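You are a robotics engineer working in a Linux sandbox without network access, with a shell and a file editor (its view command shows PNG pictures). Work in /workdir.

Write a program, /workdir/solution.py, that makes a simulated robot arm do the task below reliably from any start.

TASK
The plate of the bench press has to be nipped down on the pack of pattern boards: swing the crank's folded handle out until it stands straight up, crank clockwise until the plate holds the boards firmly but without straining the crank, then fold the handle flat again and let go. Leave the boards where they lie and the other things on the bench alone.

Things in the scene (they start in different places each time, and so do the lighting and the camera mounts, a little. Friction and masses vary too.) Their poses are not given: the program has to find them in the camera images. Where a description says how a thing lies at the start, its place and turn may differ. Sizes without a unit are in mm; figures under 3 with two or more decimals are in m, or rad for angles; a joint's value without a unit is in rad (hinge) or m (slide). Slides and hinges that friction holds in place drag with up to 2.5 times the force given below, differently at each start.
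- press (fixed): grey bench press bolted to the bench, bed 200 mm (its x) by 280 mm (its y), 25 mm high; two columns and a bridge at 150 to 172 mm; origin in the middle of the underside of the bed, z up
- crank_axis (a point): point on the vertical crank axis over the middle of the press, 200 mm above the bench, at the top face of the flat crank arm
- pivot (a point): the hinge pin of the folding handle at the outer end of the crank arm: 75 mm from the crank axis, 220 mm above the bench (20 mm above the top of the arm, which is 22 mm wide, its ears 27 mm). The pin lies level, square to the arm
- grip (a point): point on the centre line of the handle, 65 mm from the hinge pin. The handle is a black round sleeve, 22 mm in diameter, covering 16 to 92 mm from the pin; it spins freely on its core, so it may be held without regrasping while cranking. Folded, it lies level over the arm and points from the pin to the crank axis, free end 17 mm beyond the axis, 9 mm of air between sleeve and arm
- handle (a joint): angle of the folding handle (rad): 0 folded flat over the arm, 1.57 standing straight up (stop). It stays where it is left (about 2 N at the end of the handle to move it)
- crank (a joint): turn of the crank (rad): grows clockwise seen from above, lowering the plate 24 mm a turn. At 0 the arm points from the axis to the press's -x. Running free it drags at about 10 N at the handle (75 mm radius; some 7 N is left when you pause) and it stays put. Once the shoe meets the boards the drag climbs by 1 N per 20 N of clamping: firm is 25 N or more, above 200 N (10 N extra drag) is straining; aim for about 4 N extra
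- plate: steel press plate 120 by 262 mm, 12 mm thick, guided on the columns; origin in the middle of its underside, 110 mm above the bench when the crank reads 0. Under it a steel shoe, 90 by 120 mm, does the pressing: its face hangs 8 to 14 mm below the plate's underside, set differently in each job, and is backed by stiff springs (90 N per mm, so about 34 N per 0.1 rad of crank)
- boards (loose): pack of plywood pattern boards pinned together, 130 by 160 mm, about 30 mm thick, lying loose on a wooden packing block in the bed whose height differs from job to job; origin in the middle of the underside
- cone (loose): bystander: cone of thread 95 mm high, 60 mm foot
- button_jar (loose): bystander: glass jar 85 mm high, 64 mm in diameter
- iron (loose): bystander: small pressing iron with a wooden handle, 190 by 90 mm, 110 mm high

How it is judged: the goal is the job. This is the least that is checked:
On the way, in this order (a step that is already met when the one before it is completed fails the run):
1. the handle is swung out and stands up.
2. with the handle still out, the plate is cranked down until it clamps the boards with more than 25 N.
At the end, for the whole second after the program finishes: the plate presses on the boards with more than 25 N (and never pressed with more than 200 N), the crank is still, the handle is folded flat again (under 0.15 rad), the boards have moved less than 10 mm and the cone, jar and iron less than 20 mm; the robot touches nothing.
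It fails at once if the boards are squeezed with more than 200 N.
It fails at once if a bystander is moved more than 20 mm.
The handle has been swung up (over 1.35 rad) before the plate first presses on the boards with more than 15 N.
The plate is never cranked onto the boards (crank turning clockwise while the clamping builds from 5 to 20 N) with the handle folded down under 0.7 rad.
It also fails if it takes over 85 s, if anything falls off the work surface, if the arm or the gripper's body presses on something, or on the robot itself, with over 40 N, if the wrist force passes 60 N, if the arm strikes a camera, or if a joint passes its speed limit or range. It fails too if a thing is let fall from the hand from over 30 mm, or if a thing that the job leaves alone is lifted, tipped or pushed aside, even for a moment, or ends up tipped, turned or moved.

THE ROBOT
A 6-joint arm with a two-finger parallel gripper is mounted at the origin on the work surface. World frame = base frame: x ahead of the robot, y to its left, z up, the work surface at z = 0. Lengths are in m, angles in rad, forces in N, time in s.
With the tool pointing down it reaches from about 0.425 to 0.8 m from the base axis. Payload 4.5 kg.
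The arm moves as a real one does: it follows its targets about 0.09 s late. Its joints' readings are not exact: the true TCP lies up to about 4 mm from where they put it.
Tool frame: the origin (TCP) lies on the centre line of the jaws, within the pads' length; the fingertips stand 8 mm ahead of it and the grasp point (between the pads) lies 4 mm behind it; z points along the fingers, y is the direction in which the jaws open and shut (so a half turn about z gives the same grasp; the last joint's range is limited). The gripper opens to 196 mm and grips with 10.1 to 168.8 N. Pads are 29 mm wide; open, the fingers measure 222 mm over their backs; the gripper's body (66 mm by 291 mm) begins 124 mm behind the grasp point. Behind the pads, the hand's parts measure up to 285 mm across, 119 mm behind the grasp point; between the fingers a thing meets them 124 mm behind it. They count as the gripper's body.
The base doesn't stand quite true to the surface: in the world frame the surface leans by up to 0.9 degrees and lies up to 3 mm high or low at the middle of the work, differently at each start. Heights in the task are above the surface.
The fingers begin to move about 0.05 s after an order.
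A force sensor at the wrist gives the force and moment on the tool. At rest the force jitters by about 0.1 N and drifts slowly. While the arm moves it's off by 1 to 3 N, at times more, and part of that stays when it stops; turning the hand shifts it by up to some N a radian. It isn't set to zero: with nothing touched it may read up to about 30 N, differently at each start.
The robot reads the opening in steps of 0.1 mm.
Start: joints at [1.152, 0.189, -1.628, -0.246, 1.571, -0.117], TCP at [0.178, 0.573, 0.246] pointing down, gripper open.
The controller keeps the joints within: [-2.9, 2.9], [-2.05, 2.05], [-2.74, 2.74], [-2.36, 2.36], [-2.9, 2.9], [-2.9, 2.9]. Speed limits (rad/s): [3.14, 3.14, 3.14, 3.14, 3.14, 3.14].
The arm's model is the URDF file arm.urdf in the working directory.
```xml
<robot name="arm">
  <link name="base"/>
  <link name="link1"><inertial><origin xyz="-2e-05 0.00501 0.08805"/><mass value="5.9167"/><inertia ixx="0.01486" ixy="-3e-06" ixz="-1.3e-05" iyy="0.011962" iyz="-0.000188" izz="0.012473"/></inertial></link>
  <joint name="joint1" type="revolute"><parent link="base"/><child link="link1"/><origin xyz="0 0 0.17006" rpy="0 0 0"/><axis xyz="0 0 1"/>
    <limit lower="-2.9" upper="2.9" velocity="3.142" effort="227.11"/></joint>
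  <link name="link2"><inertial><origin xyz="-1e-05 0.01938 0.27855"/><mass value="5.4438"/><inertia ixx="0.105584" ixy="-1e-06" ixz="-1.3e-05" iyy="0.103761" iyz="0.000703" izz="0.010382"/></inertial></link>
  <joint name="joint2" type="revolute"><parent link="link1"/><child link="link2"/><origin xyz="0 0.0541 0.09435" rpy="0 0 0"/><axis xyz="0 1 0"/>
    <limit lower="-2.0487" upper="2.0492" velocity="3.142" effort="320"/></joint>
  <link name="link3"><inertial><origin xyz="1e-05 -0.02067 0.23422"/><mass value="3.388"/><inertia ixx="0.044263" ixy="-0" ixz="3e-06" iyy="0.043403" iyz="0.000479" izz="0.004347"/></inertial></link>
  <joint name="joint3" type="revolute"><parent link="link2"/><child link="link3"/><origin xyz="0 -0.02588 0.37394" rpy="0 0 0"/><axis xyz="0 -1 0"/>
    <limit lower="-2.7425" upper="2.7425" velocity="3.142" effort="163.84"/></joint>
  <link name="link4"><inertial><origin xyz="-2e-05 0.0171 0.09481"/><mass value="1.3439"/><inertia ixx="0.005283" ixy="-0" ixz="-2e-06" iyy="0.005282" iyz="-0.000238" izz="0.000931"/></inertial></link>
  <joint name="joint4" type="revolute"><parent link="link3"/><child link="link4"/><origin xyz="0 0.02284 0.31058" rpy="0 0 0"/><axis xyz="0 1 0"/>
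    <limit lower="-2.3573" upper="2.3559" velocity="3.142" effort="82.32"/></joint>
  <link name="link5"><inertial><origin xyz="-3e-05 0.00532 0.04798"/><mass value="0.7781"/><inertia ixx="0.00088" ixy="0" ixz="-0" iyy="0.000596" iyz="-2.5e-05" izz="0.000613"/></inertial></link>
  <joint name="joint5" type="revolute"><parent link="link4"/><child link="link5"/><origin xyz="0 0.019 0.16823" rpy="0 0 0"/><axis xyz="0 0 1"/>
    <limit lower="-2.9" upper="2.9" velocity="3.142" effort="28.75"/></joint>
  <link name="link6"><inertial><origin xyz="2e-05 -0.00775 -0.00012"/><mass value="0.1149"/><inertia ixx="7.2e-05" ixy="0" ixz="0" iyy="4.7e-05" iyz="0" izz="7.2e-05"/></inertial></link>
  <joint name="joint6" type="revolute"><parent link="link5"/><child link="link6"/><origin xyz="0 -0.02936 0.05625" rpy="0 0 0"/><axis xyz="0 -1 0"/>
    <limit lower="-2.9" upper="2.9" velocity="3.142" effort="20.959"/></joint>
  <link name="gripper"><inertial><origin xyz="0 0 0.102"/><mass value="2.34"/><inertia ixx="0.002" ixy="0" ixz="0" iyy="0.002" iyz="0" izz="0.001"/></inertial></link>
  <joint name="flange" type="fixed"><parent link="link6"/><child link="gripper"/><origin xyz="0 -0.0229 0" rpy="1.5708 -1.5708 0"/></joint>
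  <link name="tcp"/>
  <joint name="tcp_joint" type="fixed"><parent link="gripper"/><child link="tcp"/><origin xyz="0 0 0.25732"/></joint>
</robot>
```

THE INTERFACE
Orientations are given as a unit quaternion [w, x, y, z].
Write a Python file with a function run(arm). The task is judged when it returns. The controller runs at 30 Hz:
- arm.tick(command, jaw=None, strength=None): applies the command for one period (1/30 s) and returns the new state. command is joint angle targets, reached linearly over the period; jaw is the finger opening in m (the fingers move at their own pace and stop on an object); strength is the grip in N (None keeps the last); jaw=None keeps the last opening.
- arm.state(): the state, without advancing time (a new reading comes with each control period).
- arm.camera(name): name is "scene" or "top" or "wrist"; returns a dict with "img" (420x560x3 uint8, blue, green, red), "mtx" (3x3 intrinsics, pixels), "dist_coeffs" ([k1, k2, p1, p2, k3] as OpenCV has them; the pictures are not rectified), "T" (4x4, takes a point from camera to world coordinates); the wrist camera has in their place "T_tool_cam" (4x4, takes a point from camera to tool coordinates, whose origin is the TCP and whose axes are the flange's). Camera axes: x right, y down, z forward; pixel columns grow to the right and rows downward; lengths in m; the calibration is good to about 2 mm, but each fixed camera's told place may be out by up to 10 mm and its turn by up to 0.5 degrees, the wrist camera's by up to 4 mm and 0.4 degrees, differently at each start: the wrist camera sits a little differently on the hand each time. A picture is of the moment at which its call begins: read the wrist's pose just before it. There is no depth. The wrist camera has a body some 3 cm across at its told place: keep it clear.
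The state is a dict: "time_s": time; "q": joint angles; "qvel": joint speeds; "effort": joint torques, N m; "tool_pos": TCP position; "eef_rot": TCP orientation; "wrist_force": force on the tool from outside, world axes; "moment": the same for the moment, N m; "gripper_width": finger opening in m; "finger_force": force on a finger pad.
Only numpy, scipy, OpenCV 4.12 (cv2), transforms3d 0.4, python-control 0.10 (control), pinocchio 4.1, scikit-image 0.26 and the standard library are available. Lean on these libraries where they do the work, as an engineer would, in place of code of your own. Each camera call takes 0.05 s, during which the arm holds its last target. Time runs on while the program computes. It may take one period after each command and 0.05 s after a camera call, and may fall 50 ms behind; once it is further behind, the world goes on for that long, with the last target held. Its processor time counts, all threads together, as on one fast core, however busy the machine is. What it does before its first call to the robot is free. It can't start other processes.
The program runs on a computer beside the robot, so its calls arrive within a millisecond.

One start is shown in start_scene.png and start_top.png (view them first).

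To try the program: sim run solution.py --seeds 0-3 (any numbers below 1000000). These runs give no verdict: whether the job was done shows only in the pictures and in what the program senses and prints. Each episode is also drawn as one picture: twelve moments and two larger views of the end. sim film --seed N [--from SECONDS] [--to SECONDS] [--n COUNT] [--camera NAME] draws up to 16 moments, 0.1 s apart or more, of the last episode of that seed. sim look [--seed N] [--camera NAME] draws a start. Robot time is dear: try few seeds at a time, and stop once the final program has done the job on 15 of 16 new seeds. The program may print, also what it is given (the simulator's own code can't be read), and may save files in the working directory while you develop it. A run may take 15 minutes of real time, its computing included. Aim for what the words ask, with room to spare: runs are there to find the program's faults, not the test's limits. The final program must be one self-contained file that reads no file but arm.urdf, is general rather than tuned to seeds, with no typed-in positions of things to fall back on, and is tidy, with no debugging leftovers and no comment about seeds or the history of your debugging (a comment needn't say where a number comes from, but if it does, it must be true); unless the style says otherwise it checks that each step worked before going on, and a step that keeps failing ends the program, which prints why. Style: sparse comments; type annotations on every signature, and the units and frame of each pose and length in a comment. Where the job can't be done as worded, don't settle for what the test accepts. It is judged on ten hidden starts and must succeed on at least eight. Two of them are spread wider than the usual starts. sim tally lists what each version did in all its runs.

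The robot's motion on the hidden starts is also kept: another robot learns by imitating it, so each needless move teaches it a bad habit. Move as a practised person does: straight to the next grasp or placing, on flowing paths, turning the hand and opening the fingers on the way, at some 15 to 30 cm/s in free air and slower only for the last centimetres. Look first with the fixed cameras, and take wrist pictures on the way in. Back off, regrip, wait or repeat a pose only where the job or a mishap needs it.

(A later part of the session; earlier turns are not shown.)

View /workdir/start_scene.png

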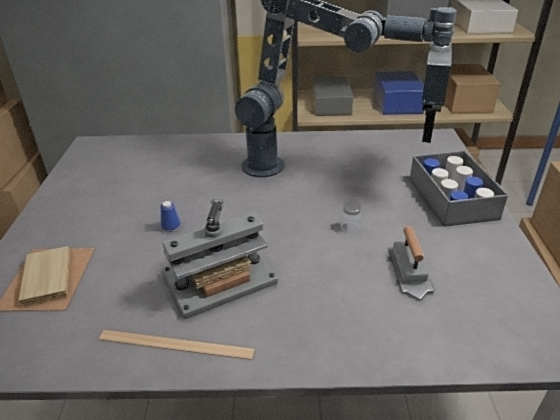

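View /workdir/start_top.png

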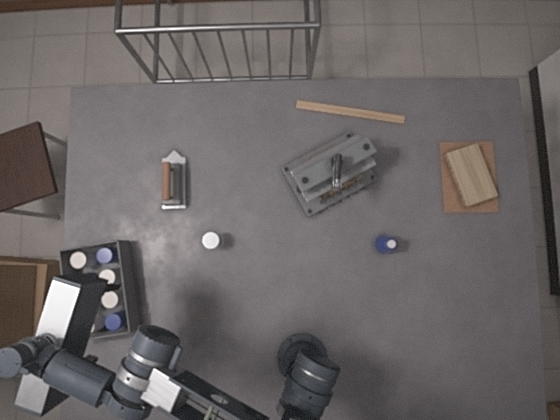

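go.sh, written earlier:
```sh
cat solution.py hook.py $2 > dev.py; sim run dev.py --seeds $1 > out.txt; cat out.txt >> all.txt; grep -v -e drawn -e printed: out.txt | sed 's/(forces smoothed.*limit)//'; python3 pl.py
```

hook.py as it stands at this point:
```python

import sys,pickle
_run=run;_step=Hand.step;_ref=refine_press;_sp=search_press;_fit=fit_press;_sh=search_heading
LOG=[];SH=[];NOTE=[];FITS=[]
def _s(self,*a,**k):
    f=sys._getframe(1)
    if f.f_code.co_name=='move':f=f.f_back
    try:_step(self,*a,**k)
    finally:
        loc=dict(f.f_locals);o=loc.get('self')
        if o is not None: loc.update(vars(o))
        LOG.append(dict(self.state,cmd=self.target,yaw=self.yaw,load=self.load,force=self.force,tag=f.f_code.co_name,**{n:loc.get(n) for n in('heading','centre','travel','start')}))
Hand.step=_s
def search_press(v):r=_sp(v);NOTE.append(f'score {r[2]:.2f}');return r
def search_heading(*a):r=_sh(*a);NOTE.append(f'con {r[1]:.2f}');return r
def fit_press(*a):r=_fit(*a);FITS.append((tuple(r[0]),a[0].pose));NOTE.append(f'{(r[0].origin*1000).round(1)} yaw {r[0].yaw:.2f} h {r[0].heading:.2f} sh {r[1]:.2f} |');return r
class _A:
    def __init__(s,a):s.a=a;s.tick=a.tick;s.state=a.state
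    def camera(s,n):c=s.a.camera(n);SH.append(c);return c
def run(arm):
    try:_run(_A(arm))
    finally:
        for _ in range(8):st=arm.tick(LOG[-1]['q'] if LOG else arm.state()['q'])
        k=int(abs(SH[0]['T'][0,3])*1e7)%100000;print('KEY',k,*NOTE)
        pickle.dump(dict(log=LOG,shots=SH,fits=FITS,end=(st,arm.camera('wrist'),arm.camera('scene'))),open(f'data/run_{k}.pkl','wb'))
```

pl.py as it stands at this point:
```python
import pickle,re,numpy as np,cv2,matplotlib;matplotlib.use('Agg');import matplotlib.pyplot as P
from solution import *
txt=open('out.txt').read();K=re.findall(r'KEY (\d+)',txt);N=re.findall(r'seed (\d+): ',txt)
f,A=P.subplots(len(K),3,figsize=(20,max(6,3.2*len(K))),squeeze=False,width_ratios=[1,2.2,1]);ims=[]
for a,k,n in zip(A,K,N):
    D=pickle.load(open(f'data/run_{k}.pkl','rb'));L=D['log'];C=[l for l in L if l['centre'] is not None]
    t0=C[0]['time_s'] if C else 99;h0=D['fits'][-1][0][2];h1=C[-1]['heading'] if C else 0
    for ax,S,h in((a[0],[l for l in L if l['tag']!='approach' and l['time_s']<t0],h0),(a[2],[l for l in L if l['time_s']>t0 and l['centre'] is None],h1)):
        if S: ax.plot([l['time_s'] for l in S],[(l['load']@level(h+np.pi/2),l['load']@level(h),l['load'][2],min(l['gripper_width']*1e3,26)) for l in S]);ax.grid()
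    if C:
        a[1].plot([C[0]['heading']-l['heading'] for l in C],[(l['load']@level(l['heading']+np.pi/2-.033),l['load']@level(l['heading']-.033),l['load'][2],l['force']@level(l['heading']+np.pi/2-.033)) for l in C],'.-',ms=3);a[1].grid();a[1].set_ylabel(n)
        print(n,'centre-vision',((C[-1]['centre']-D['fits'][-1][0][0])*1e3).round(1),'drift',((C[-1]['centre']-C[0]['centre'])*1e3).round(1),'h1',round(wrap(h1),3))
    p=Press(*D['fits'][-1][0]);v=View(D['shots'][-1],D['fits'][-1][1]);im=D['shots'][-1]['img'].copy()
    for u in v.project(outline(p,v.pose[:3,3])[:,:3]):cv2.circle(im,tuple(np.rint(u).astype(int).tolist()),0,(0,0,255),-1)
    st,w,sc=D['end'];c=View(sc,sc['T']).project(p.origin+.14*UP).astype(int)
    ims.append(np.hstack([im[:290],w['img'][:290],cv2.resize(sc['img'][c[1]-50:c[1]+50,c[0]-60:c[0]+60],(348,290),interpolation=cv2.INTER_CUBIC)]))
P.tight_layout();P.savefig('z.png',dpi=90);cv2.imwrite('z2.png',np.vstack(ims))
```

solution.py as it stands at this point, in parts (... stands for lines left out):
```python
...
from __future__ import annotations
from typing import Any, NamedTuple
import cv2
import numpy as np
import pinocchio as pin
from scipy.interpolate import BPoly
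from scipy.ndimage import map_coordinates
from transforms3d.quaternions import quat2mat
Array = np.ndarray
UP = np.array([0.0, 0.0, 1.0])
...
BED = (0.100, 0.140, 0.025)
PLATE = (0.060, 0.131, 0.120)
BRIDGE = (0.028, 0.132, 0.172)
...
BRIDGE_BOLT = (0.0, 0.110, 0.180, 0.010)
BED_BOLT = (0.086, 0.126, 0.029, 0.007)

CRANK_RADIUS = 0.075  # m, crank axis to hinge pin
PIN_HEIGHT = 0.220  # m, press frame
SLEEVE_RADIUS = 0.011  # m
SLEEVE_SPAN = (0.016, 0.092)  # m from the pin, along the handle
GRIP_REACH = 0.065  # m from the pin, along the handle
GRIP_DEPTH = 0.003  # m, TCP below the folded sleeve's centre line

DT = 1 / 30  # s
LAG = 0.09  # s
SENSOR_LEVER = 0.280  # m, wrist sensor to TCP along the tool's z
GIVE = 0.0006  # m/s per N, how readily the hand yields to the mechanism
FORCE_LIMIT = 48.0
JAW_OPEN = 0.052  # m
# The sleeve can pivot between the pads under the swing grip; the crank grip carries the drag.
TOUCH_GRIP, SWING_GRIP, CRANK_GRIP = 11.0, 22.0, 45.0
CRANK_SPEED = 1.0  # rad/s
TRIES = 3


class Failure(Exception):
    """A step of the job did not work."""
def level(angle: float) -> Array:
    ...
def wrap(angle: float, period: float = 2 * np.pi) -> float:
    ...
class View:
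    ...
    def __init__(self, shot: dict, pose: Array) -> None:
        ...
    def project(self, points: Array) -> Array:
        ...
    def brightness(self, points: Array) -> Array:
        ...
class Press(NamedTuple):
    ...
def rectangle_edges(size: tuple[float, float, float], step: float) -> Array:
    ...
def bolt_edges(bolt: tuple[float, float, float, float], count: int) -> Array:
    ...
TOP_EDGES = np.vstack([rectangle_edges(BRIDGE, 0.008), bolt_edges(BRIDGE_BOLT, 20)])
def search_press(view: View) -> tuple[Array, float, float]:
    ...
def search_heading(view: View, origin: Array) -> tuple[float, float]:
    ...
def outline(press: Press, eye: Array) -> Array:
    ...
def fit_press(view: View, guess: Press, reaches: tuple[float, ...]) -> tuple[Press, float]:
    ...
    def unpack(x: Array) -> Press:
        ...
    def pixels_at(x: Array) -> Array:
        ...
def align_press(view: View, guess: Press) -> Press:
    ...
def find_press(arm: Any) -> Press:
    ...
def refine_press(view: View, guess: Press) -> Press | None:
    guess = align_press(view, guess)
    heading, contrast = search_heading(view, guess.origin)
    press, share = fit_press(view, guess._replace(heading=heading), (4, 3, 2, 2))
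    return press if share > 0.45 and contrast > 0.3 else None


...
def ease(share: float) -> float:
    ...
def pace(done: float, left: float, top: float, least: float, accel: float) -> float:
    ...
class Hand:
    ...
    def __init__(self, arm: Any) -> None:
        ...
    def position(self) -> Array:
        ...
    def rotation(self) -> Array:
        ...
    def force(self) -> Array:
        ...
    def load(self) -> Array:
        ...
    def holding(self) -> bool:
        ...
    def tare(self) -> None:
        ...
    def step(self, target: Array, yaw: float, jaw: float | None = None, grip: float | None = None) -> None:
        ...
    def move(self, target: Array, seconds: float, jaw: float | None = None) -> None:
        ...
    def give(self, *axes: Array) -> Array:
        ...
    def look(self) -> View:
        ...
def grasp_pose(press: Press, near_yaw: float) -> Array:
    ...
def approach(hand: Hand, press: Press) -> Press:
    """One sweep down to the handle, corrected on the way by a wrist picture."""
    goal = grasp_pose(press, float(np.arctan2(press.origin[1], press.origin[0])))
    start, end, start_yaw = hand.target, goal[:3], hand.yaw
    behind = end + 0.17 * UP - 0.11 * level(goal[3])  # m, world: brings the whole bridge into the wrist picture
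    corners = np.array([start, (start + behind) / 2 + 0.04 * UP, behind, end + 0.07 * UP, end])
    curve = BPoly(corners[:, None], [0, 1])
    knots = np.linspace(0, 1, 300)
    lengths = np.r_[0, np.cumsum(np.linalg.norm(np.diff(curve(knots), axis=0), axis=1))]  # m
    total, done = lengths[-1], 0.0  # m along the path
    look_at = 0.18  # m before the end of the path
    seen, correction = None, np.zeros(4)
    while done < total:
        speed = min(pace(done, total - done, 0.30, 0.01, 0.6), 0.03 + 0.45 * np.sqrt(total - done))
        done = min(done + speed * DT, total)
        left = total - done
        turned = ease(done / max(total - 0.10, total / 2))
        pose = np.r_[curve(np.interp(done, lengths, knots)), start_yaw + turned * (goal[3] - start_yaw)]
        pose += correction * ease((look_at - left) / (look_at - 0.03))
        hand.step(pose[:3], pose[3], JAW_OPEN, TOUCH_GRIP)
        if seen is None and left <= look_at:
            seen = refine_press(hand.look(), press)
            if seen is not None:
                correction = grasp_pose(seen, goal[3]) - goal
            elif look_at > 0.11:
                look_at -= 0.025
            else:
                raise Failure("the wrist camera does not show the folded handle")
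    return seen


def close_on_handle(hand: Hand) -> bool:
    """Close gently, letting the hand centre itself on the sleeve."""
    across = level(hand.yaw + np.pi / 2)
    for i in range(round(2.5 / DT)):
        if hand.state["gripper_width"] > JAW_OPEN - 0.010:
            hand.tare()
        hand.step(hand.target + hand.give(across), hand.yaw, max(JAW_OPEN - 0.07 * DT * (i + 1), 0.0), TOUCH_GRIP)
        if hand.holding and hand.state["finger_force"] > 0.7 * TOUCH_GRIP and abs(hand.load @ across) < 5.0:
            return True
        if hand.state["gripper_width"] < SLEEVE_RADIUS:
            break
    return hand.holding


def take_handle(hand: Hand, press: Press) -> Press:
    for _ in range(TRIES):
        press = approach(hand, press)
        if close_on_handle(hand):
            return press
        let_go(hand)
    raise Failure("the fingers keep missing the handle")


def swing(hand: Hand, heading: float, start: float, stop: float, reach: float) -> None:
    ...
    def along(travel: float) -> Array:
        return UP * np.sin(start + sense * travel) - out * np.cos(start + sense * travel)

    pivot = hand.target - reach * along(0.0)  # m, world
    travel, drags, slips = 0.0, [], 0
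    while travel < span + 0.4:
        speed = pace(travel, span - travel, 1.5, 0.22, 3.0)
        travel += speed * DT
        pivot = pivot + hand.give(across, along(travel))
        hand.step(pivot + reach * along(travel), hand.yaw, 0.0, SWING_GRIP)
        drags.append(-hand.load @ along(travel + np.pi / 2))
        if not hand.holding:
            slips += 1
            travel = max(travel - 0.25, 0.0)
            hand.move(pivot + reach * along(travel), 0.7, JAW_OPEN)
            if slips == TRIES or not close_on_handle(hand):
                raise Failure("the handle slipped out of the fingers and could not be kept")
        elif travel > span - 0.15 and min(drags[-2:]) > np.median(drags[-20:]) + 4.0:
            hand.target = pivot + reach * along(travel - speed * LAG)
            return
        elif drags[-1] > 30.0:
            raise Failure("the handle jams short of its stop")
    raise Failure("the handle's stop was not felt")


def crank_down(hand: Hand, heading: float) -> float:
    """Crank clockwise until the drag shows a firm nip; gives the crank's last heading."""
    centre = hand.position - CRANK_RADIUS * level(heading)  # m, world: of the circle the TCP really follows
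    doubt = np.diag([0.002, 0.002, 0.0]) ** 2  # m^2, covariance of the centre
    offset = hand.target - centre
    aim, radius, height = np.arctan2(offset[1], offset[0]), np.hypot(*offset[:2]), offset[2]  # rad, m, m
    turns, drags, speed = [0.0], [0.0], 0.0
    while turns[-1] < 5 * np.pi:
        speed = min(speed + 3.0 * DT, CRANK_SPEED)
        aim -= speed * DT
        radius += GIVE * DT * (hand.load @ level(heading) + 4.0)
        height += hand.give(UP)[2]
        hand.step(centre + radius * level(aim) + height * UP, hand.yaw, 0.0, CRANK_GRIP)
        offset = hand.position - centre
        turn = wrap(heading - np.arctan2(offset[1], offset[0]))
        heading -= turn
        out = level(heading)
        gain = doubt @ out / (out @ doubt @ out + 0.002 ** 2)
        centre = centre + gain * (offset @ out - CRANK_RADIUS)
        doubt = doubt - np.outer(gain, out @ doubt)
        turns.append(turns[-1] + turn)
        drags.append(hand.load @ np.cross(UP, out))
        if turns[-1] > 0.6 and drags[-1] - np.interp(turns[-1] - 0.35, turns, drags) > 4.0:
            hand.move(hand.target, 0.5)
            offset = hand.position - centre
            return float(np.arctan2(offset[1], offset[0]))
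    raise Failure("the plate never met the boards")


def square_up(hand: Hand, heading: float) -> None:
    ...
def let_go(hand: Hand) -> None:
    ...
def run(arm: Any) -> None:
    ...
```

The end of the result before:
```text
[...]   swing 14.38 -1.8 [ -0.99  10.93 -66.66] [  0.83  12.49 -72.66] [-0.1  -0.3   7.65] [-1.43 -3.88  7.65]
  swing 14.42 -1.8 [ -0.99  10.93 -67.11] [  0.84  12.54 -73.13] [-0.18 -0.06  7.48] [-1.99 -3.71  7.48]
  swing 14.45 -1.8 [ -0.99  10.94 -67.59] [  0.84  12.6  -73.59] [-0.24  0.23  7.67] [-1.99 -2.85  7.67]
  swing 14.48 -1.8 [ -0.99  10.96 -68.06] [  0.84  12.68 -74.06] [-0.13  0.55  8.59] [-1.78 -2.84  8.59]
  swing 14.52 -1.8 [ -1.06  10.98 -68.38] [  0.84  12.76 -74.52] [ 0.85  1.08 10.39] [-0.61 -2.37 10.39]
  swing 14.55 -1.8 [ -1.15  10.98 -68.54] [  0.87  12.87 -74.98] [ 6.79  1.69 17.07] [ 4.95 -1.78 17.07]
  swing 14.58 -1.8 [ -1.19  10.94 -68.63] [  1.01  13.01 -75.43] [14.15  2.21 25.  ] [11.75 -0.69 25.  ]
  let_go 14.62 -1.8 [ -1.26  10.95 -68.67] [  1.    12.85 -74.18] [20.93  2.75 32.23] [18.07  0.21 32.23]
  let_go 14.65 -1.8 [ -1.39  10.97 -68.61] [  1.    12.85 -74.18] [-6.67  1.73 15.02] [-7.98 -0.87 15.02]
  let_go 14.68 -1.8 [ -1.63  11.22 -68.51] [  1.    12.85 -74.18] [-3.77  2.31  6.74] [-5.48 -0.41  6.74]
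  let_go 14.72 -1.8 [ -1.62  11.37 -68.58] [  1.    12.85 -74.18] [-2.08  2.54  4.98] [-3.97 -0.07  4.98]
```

```bash
cd /workdir; python3 - <<'E'
s=open('solution.py').read()
def rep(a,b):
    global s
    assert a in s,a
    s=s.replace(a,b)
rep("GRIP_REACH = 0.065","GRIP_REACH = 0.077");rep("GRIP_DEPTH = 0.003","GRIP_DEPTH = 0.004")
rep("11.0, 22.0, 45.0","11.0, 26.0, 45.0")
rep("- 0.11 * level(goal[3])","- 0.09 * level(goal[3])");rep("look_at = 0.18 ","look_at = 0.15 ");rep("look_at -= 0.025","look_at -= 0.02");rep("look_at > 0.11","look_at > 0.10")
rep("share > 0.45","share > 0.3");rep("(4, 3, 2, 2)","(4, 3, 3, 2, 2)")
rep("min(drags[-2:]) > np.median(drags[-20:]) + 4.0","drags[-1] > np.median(drags[-20:]) + 4.5")
i=s.index("def crank_down");s=s[:i]+'''class Crank:
    """The crank as it is felt through the upright handle."""

    def __init__(self, hand: Hand, heading: float) -> None:
        self.hand = hand
        self.heading = heading  # rad, world
        self.centre = hand.position - CRANK_RADIUS * level(heading)  # m, world: of the circle the TCP really follows
        self.doubt = np.diag([0.002, 0.002, 0.0]) ** 2  # m^2, covariance of the centre
        x, y, self.height = hand.target - self.centre  # m, world: the command from the centre
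        self.aim, self.radius = np.arctan2(y, x), np.hypot(x, y)  # rad, m
        self.speed, self.turned, self.drag = 0.0, 0.0, 0.0  # rad/s, rad, N; all clockwise
        self.drags: list[tuple[float, float]] = []  # turn and drag while the crank moves
        self.twists: list[Array] = []  # tool frame: force in x and y (N), moment about z (N m)

    def step(self, speed: float) -> None:
        """Turn on for one period, leaning the handle lightly on its stop and refining the centre."""
        hand = self.hand
        self.speed += np.clip(speed - self.speed, -10.0 * DT, 4.0 * DT)
        self.aim -= self.speed * DT
        self.radius += GIVE * DT * (hand.load @ level(self.heading) + 4.0)
        self.height += hand.give(UP)[2]
        hand.step(self.centre + self.radius * level(self.aim) + self.height * UP, hand.yaw, 0.0, CRANK_GRIP)

        offset = hand.position - self.centre  # m, world
        turn = wrap(self.heading - np.arctan2(offset[1], offset[0]))
        self.heading -= turn
        self.turned += turn
        out = level(self.heading)
        gain = self.doubt @ out / (out @ self.doubt @ out + 0.002 ** 2)
        self.centre = self.centre + gain * (offset @ out - CRANK_RADIUS)
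        self.doubt = self.doubt - np.outer(gain, out @ self.doubt)

        self.drag = float(hand.load @ np.cross(UP, out))
        if turn > 0.5 * CRANK_SPEED * DT:
            self.drags.append((self.turned, self.drag))
        self.twists.append(np.r_[(hand.load @ hand.rotation)[:2], (hand.state["moment"] @ hand.rotation)[2]])
        if not hand.holding:
            raise Failure("the handle slipped out of the fingers while cranking")

    def free_drag(self) -> float:
        """The drag (N) a little way back; infinite until there is any to compare with."""
        past = [drag for turned, drag in self.drags if 0.15 < self.turned - turned < 0.45]
        return float(np.median(past)) if len(past) > 2 else np.inf

    def nip(self) -> None:
        """Crank until the drag climbs, and check that it went on climbing as the crank came to rest."""
        while self.turned < MOST_TURN:
            self.step(CRANK_SPEED)
            free = self.free_drag()
            if self.drag > free + NIP_ONSET:
                settling = []
                for _ in range(8):
                    self.step(0.0)
                    settling.append(self.drag)
                if np.median(settling) > free + NIP_FIRM:
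                    return
        raise Failure("the plate never met the boards")

    def square_up(self) -> None:
        """Turn the hand about the upright sleeve until the jaws lie along the hinge pin again."""
        hand = self.hand
        # The sleeve spins freely, so the moment about the tool's z tells where along the pads it sits.
        fx, fy, twist = np.array(self.twists).T
        seat = np.linalg.lstsq(np.c_[fy, fx, np.ones_like(fx)], twist, rcond=None)[0][0]  # m, tool x
        seat = float(np.clip(seat, -0.013, 0.013))
        start, turn = hand.yaw, wrap(self.heading - hand.yaw, np.pi)
        if abs(hand.q[5] - turn) > 2.6:
            turn -= np.copysign(np.pi, turn)
        sleeve = hand.target + seat * level(start)  # m, world
        nipped = hand.position + seat * level(start)  # m, world
        count = round((0.3 + 0.6 * abs(turn)) / DT)
        for i in range(count):
            yaw = start + turn * ease((i + 1) / count)
            sleeve = sleeve + hand.give(*np.eye(3))
            hand.step(sleeve - seat * level(yaw), yaw, 0.0, SWING_GRIP)
        if (hand.position + seat * level(hand.yaw) - nipped) @ level(self.heading + np.pi / 2) > 0.011:
            raise Failure("the crank was turned back off the boards")


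def let_go(hand: Hand) -> None:
    hand.move(hand.target, 0.15, JAW_OPEN)
    hand.move(hand.target + 0.07 * UP, 0.6)


def run(arm: Any) -> None:
    cv2.setNumThreads(1)
    hand = Hand(arm)
    try:
        press = take_handle(hand, find_press(arm))
        flat = hand.position[2]  # m, world: height of the TCP on the folded handle
        swing(hand, press.heading, 0.0, np.pi / 2, GRIP_REACH)
        crank = Crank(hand, press.heading)
        crank.nip()
        crank.square_up()
        swing(hand, crank.heading, np.pi / 2, 0.0, hand.position[2] - flat)
        let_go(hand)
    except Failure as failure:
        print(f"Stopped: {failure}.")
'''
open('solution.py','w').write(s)
h=open('hook.py').read()
h=h.replace("'travel','start')","'travel','start','seat')").replace("    f=sys._getframe(1)\n","    f=sys._getframe(1);H[:]=[self]\n").replace("FITS=[]","FITS=[];H=[]")
h=h.replace("arm.tick(LOG[-1]['q'] if","arm.tick(H[0].q if")
open('hook.py','w').write(h)
p=open('pl.py').read().replace("-.033","").replace("if l['centre'] is not None]","if l['tag']=='step']").replace("and l['centre'] is None","and l['tag']!='step'").replace("'h1',round(wrap(h1),3))","'h1',round(wrap(h1),3),'seat',[round(l['seat']*1e3,1) for l in L if l['seat'] is not None][:1],'flip',level(L[-1]['yaw'])@level(h1)*(level(C[0]['yaw'])@level(h0))<0)")
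open('pl.py','w').write(p)
E
cat > probe.py <<'E'

_r2=run
def run(arm):
    _r2(arm);h=H[0];z0=[l for l in LOG if l['tag']=='close_on_handle'][-1]['tool_pos'][2];z1=[l for l in LOG if l['tag']=='swing'][-1]['tool_pos'][2]
    h.move(h.target,.6,0.);h.move(np.r_[h.target[:2],z0+.04],.8);h.move(h.target,.4);h.tare();r=[]
    for i in range(220):
        h.step(h.target-UP*.005*DT,h.yaw,0.,60);r.append((h.position[2]-z0,h.force[2]))
        if h.force[2]>12:break
    r=np.array(r);a,b=[r[np.nonzero(r[:,1]<f)[0][-1],0]*1e3 for f in(1.3,7)]
    print(f'PROBE touch {a:.1f} stop {b:.1f} d0 {b-19:.1f} dend {b-19+(z0-z1)*1e3:.1f}')
E
sh go.sh 0-4 probe.py
```

View /workdir/z.png

View /workdir/z2.png

```text
seed 0: stopped at 6.71 s: the program stopped with an error, or used up its computing time (6.71 s, 0.28 s of it while the program computed)
  peaks : {'wrist_N': 25.31, 'joint_speed': 0.25}
    Traceback (most recent call last):
      File "/workdir/dev.py", line 541, in run
        _r2(arm);h=H[0];z0=[l for l in LOG if l['tag']=='close_on_handle'][-1]['tool_pos'][2];z1=[l for l in LOG if l['tag']=='swing'][-1]['tool_pos'][2]
        ~~~^^^^^
      File "/workdir/dev.py", line 533, in run
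        try:_run(_A(arm))
            ~~~~^^^^^^^^^
      File "/workdir/dev.py", line 507, in run
        crank.nip()
        ~~~~~~~~~^^
      File "/workdir/dev.py", line 461, in nip
        while self.turned < MOST_TURN:
                            ^^^^^^^^^
    NameError: name 'MOST_TURN' is not defined
    KEY 63091 score 0.40 con 0.68 [ 5.532e+02 -1.392e+02  5.000e-01] yaw -0.43 h 3.05 sh 0.82 | con 1.19 [ 5.416e+02 -1.388e+02 -5.000e-01] yaw -0.42 h 3.07 sh 0.60 |
seed 1: stopped at 6.19 s: the program stopped with an error, or used up its computing time (6.19 s, 0.26 s of it while the program computed)
  peaks : {'wrist_N': 14.66, 'joint_speed': 0.29}
    Traceback (most recent call last):
      File "/workdir/dev.py", line 541, in run
        _r2(arm);h=H[0];z0=[l for l in LOG if l['tag']=='close_on_handle'][-1]['tool_pos'][2];z1=[l for l in LOG if l['tag']=='swing'][-1]['tool_pos'][2]
        ~~~^^^^^
      File "/workdir/dev.py", line 533, in run
        try:_run(_A(arm))
            ~~~~^^^^^^^^^
      File "/workdir/dev.py", line 507, in run
        crank.nip()
        ~~~~~~~~~^^
      File "/workdir/dev.py", line 461, in nip
        while self.turned < MOST_TURN:
                            ^^^^^^^^^
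    NameError: name 'MOST_TURN' is not defined
    KEY 88137 score 0.37 con 0.66 [584.1 210.2   1. ] yaw 0.19 h 2.71 sh 0.91 | con 0.85 [590.  203.   -1.7] yaw 0.18 h 2.68 sh 0.68 |
seed 2: stopped at 6.75 s: the program stopped with an error, or used up its computing time (6.75 s, 0.32 s of it while the program computed)
  peaks : {'wrist_N': 13.35, 'joint_speed': 0.37}
    Traceback (most recent call last):
      File "/workdir/dev.py", line 541, in run
        _r2(arm);h=H[0];z0=[l for l in LOG if l['tag']=='close_on_handle'][-1]['tool_pos'][2];z1=[l for l in LOG if l['tag']=='swing'][-1]['tool_pos'][2]
        ~~~^^^^^
      File "/workdir/dev.py", line 533, in run
        try:_run(_A(arm))
            ~~~~^^^^^^^^^
      File "/workdir/dev.py", line 507, in run
        crank.nip()
        ~~~~~~~~~^^
      File "/workdir/dev.py", line 461, in nip
        while self.turned < MOST_TURN:
                            ^^^^^^^^^
    NameError: name 'MOST_TURN' is not defined
    KEY 39450 score 0.41 con 0.70 [598.7  37.3   1.3] yaw -0.11 h 1.86 sh 0.87 | con 0.95 [585.6  40.6  -4. ] yaw -0.11 h 1.84 sh 0.68 |
seed 3: stopped at 6.77 s: the program stopped with an error, or used up its computing time (6.77 s, 0.3 s of it while the program computed)
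  peaks : {'wrist_N': 16.7, 'joint_speed': 0.21}
    Traceback (most recent call last):
      File "/workdir/dev.py", line 541, in run
        _r2(arm);h=H[0];z0=[l for l in LOG if l['tag']=='close_on_handle'][-1]['tool_pos'][2];z1=[l for l in LOG if l['tag']=='swing'][-1]['tool_pos'][2]
        ~~~^^^^^
      File "/workdir/dev.py", line 533, in run
        try:_run(_A(arm))
            ~~~~^^^^^^^^^
      File "/workdir/dev.py", line 507, in run
        crank.nip()
        ~~~~~~~~~^^
      File "/workdir/dev.py", line 461, in nip
        while self.turned < MOST_TURN:
                            ^^^^^^^^^
    NameError: name 'MOST_TURN' is not defined
    KEY 15408 score 0.32 con 0.59 [572.6  37.6   0.7] yaw 0.02 h 3.10 sh 0.68 | con 0.63 [568.4  45.2  -1.6] yaw 0.02 h 2.95 sh 0.47 |
seed 4: stopped at 6.41 s: the program stopped with an error, or used up its computing time (6.41 s, 0.21 s of it while the program computed)
  peaks : {'wrist_N': 33.21, 'joint_speed': 0.18}
    Traceback (most recent call last):
      File "/workdir/dev.py", line 541, in run
        _r2(arm);h=H[0];z0=[l for l in LOG if l['tag']=='close_on_handle'][-1]['tool_pos'][2];z1=[l for l in LOG if l['tag']=='swing'][-1]['tool_pos'][2]
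        ~~~^^^^^
      File "/workdir/dev.py", line 533, in run
        try:_run(_A(arm))
            ~~~~^^^^^^^^^
      File "/workdir/dev.py", line 507, in run
        crank.nip()
        ~~~~~~~~~^^
      File "/workdir/dev.py", line 461, in nip
        while self.turned < MOST_TURN:
                            ^^^^^^^^^
    NameError: name 'MOST_TURN' is not defined
    KEY 74869 score 0.33 con 0.57 [695.   26.1  -0.9] yaw -0.54 h 2.59 sh 0.91 | con 0.77 [699.9  23.   -6.8] yaw -0.53 h 2.60 sh 0.70 |
5 run
```

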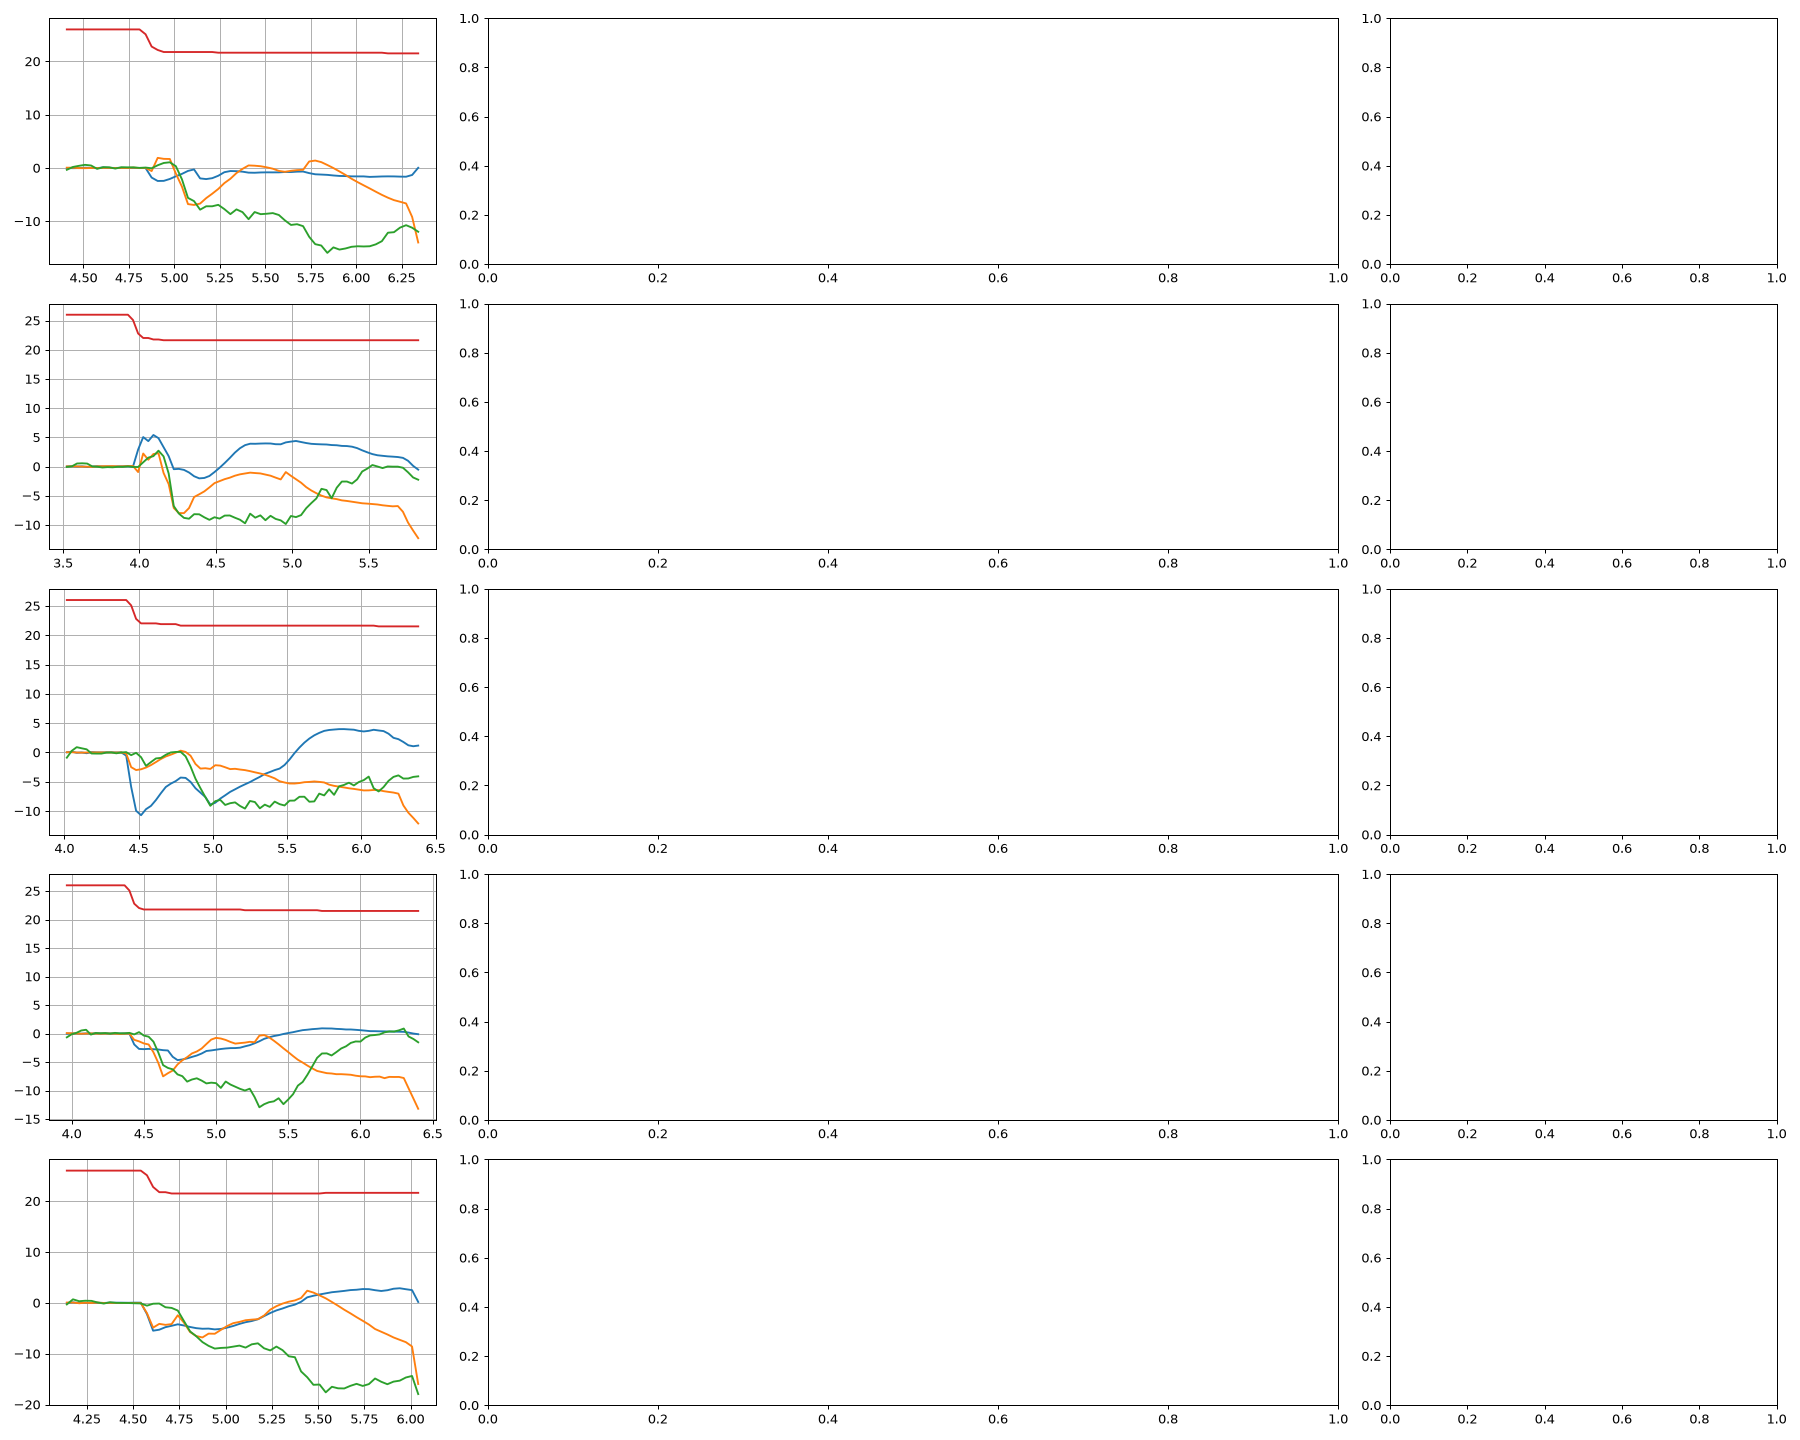

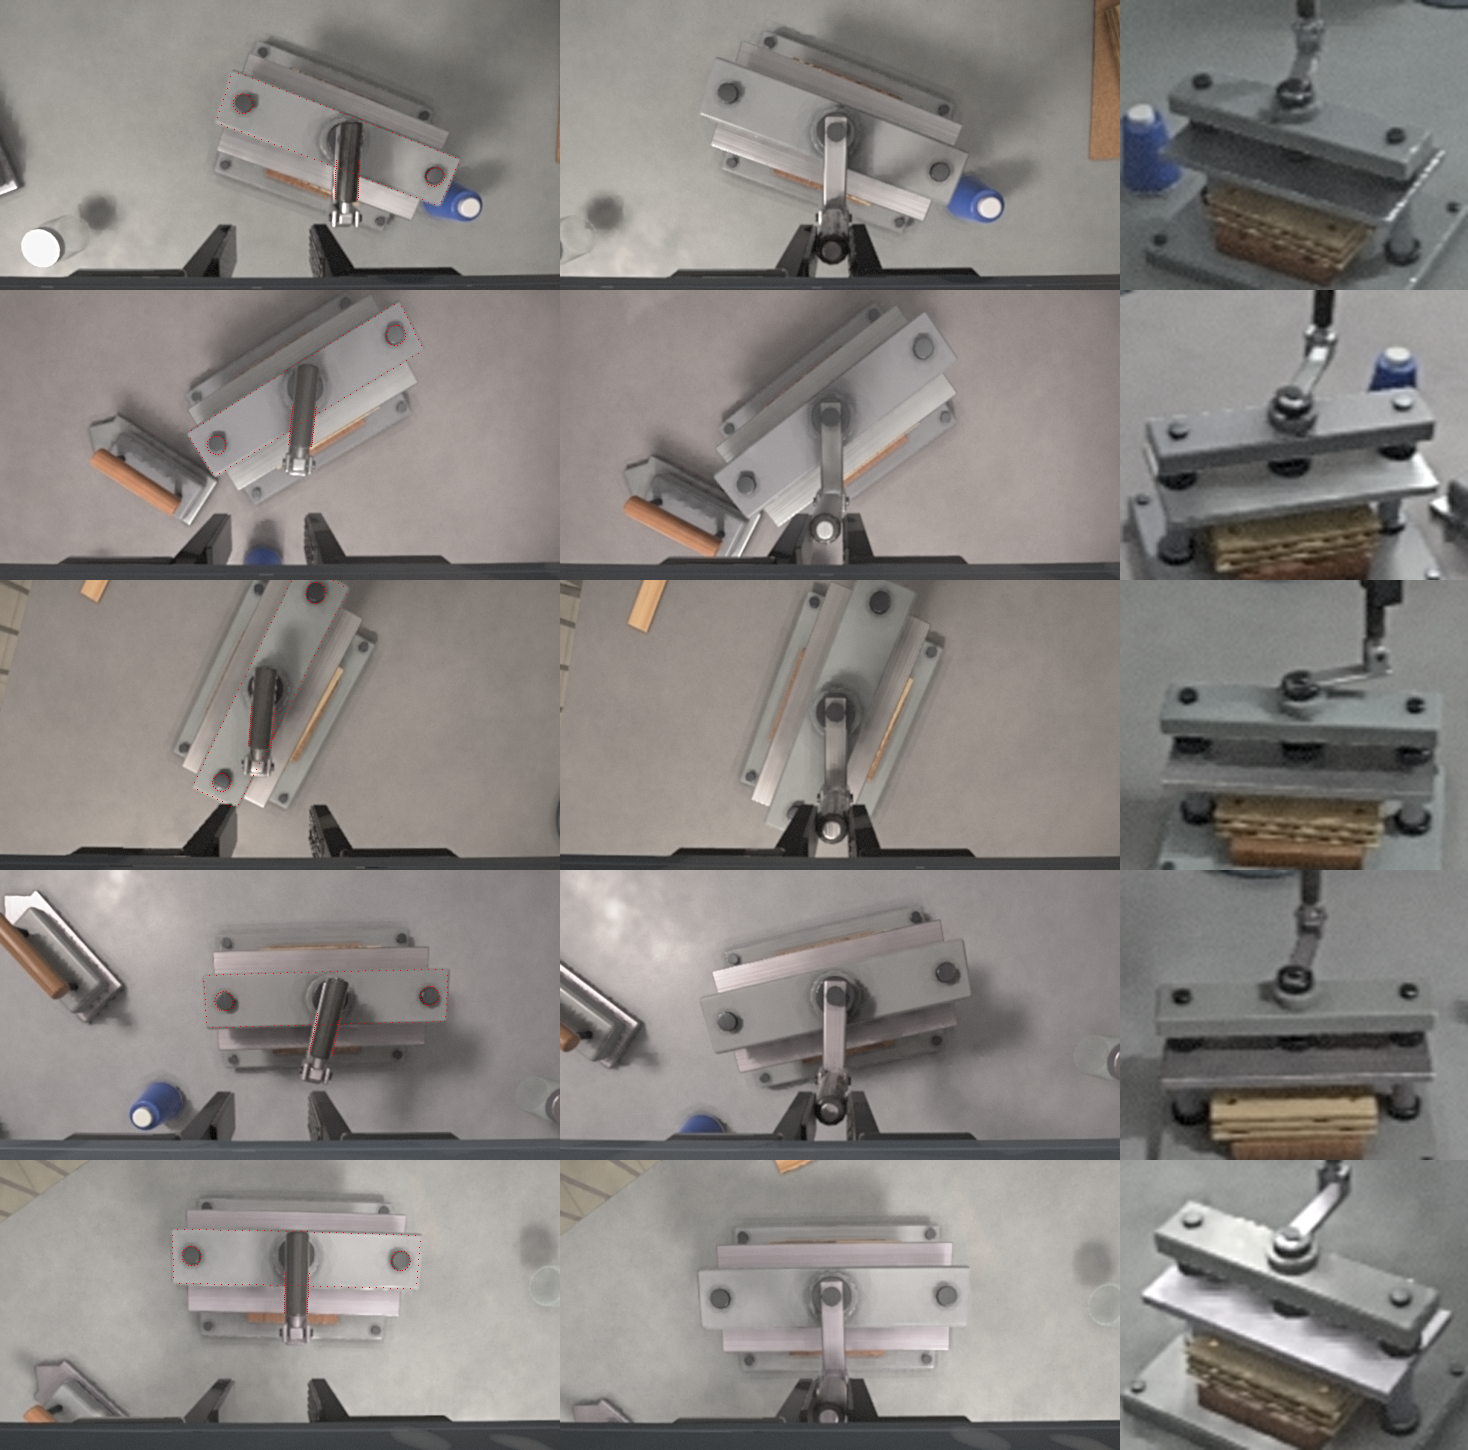

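```bash
cd /workdir; python3 - <<'E'
s=open('solution.py').read()
s=s.replace("TRIES = 3\n","MOST_TURN = 4.5 * np.pi  # rad\nNIP_ONSET, NIP_FIRM = 2.2, 3.0  # N of extra drag: to begin stopping, and the least once stopped\nTRIES = 3\n",1)
s=s.replace("GRIP_DEPTH = 0.004","SWING_REACH = 0.074  # m from the pin to where the sleeve pivots between the pads\nGRIP_DEPTH = 0.004").replace("np.pi / 2, GRIP_REACH)","np.pi / 2, SWING_REACH)")
open('solution.py','w').write(s)
E
python3 -m pyflakes solution.py; sed -i '1a np.set_printoptions(suppress=True)' hook.py; sh go.sh 2-5 probe.py
```

View /workdir/z.png

```text
seed 2: ran (23.42 s, 0.32 s of it while the program computed)
  peaks : {'wrist_N': 30.77, 'joint_speed': 0.58}
    KEY 39450 score 0.41 con 0.70 [598.7  37.3   1.3] yaw -0.11 h 1.86 sh 0.87 | con 0.95 [585.6  40.6  -4. ] yaw -0.11 h 1.84 sh 0.68 |
    PROBE touch 23.0 stop 21.7 d0 2.7 dend 10.6
seed 3: ran (23.93 s, 0.3 s of it while the program computed)
  peaks : {'wrist_N': 16.28, 'joint_speed': 0.59}
    KEY 15408 score 0.32 con 0.59 [572.6  37.6   0.7] yaw 0.02 h 3.10 sh 0.68 | con 0.63 [568.4  45.2  -1.6] yaw 0.02 h 2.95 sh 0.47 |
    PROBE touch 20.4 stop 19.5 d0 0.5 dend 4.9
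seed 4: ran (21.07 s, 0.21 s of it while the program computed)
  peaks : {'wrist_N': 19.27, 'joint_speed': 0.56}
    KEY 74869 score 0.33 con 0.57 [695.   26.1  -0.9] yaw -0.54 h 2.59 sh 0.91 | con 0.77 [699.9  23.   -6.8] yaw -0.53 h 2.60 sh 0.70 |
    PROBE touch 27.8 stop 26.7 d0 7.7 dend 6.9
seed 5: ran (22.16 s, 0.26 s of it while the program computed)
  peaks : {'wrist_N': 16.06, 'joint_speed': 0.58}
    KEY 68370 score 0.44 con 0.91 [465.   66.1  -1.1] yaw -0.22 h 1.89 sh 0.85 | con 1.09 [463.4  62.5  -6.3] yaw -0.22 h 1.87 sh 0.68 |
    PROBE touch 25.6 stop 24.6 d0 5.6 dend 9.7
4 run
2 centre-vision [  2.7   0.4 290.3] drift [ 0.7 -1.4  0. ] h1 -2.639 seat [2.2] flip True
3 centre-vision [ -3.7   1.1 291.8] drift [ 2.  -1.2  0. ] h1 -1.923 seat [5.0] flip False
4 centre-vision [  6.8  -0.9 288.2] drift [2.5 1.4 0. ] h1 -1.736 seat [-4.1] flip True
5 centre-vision [  2.6   1.1 291.1] drift [ 2.4 -1.   0. ] h1 -2.677 seat [-2.9] flip True
```

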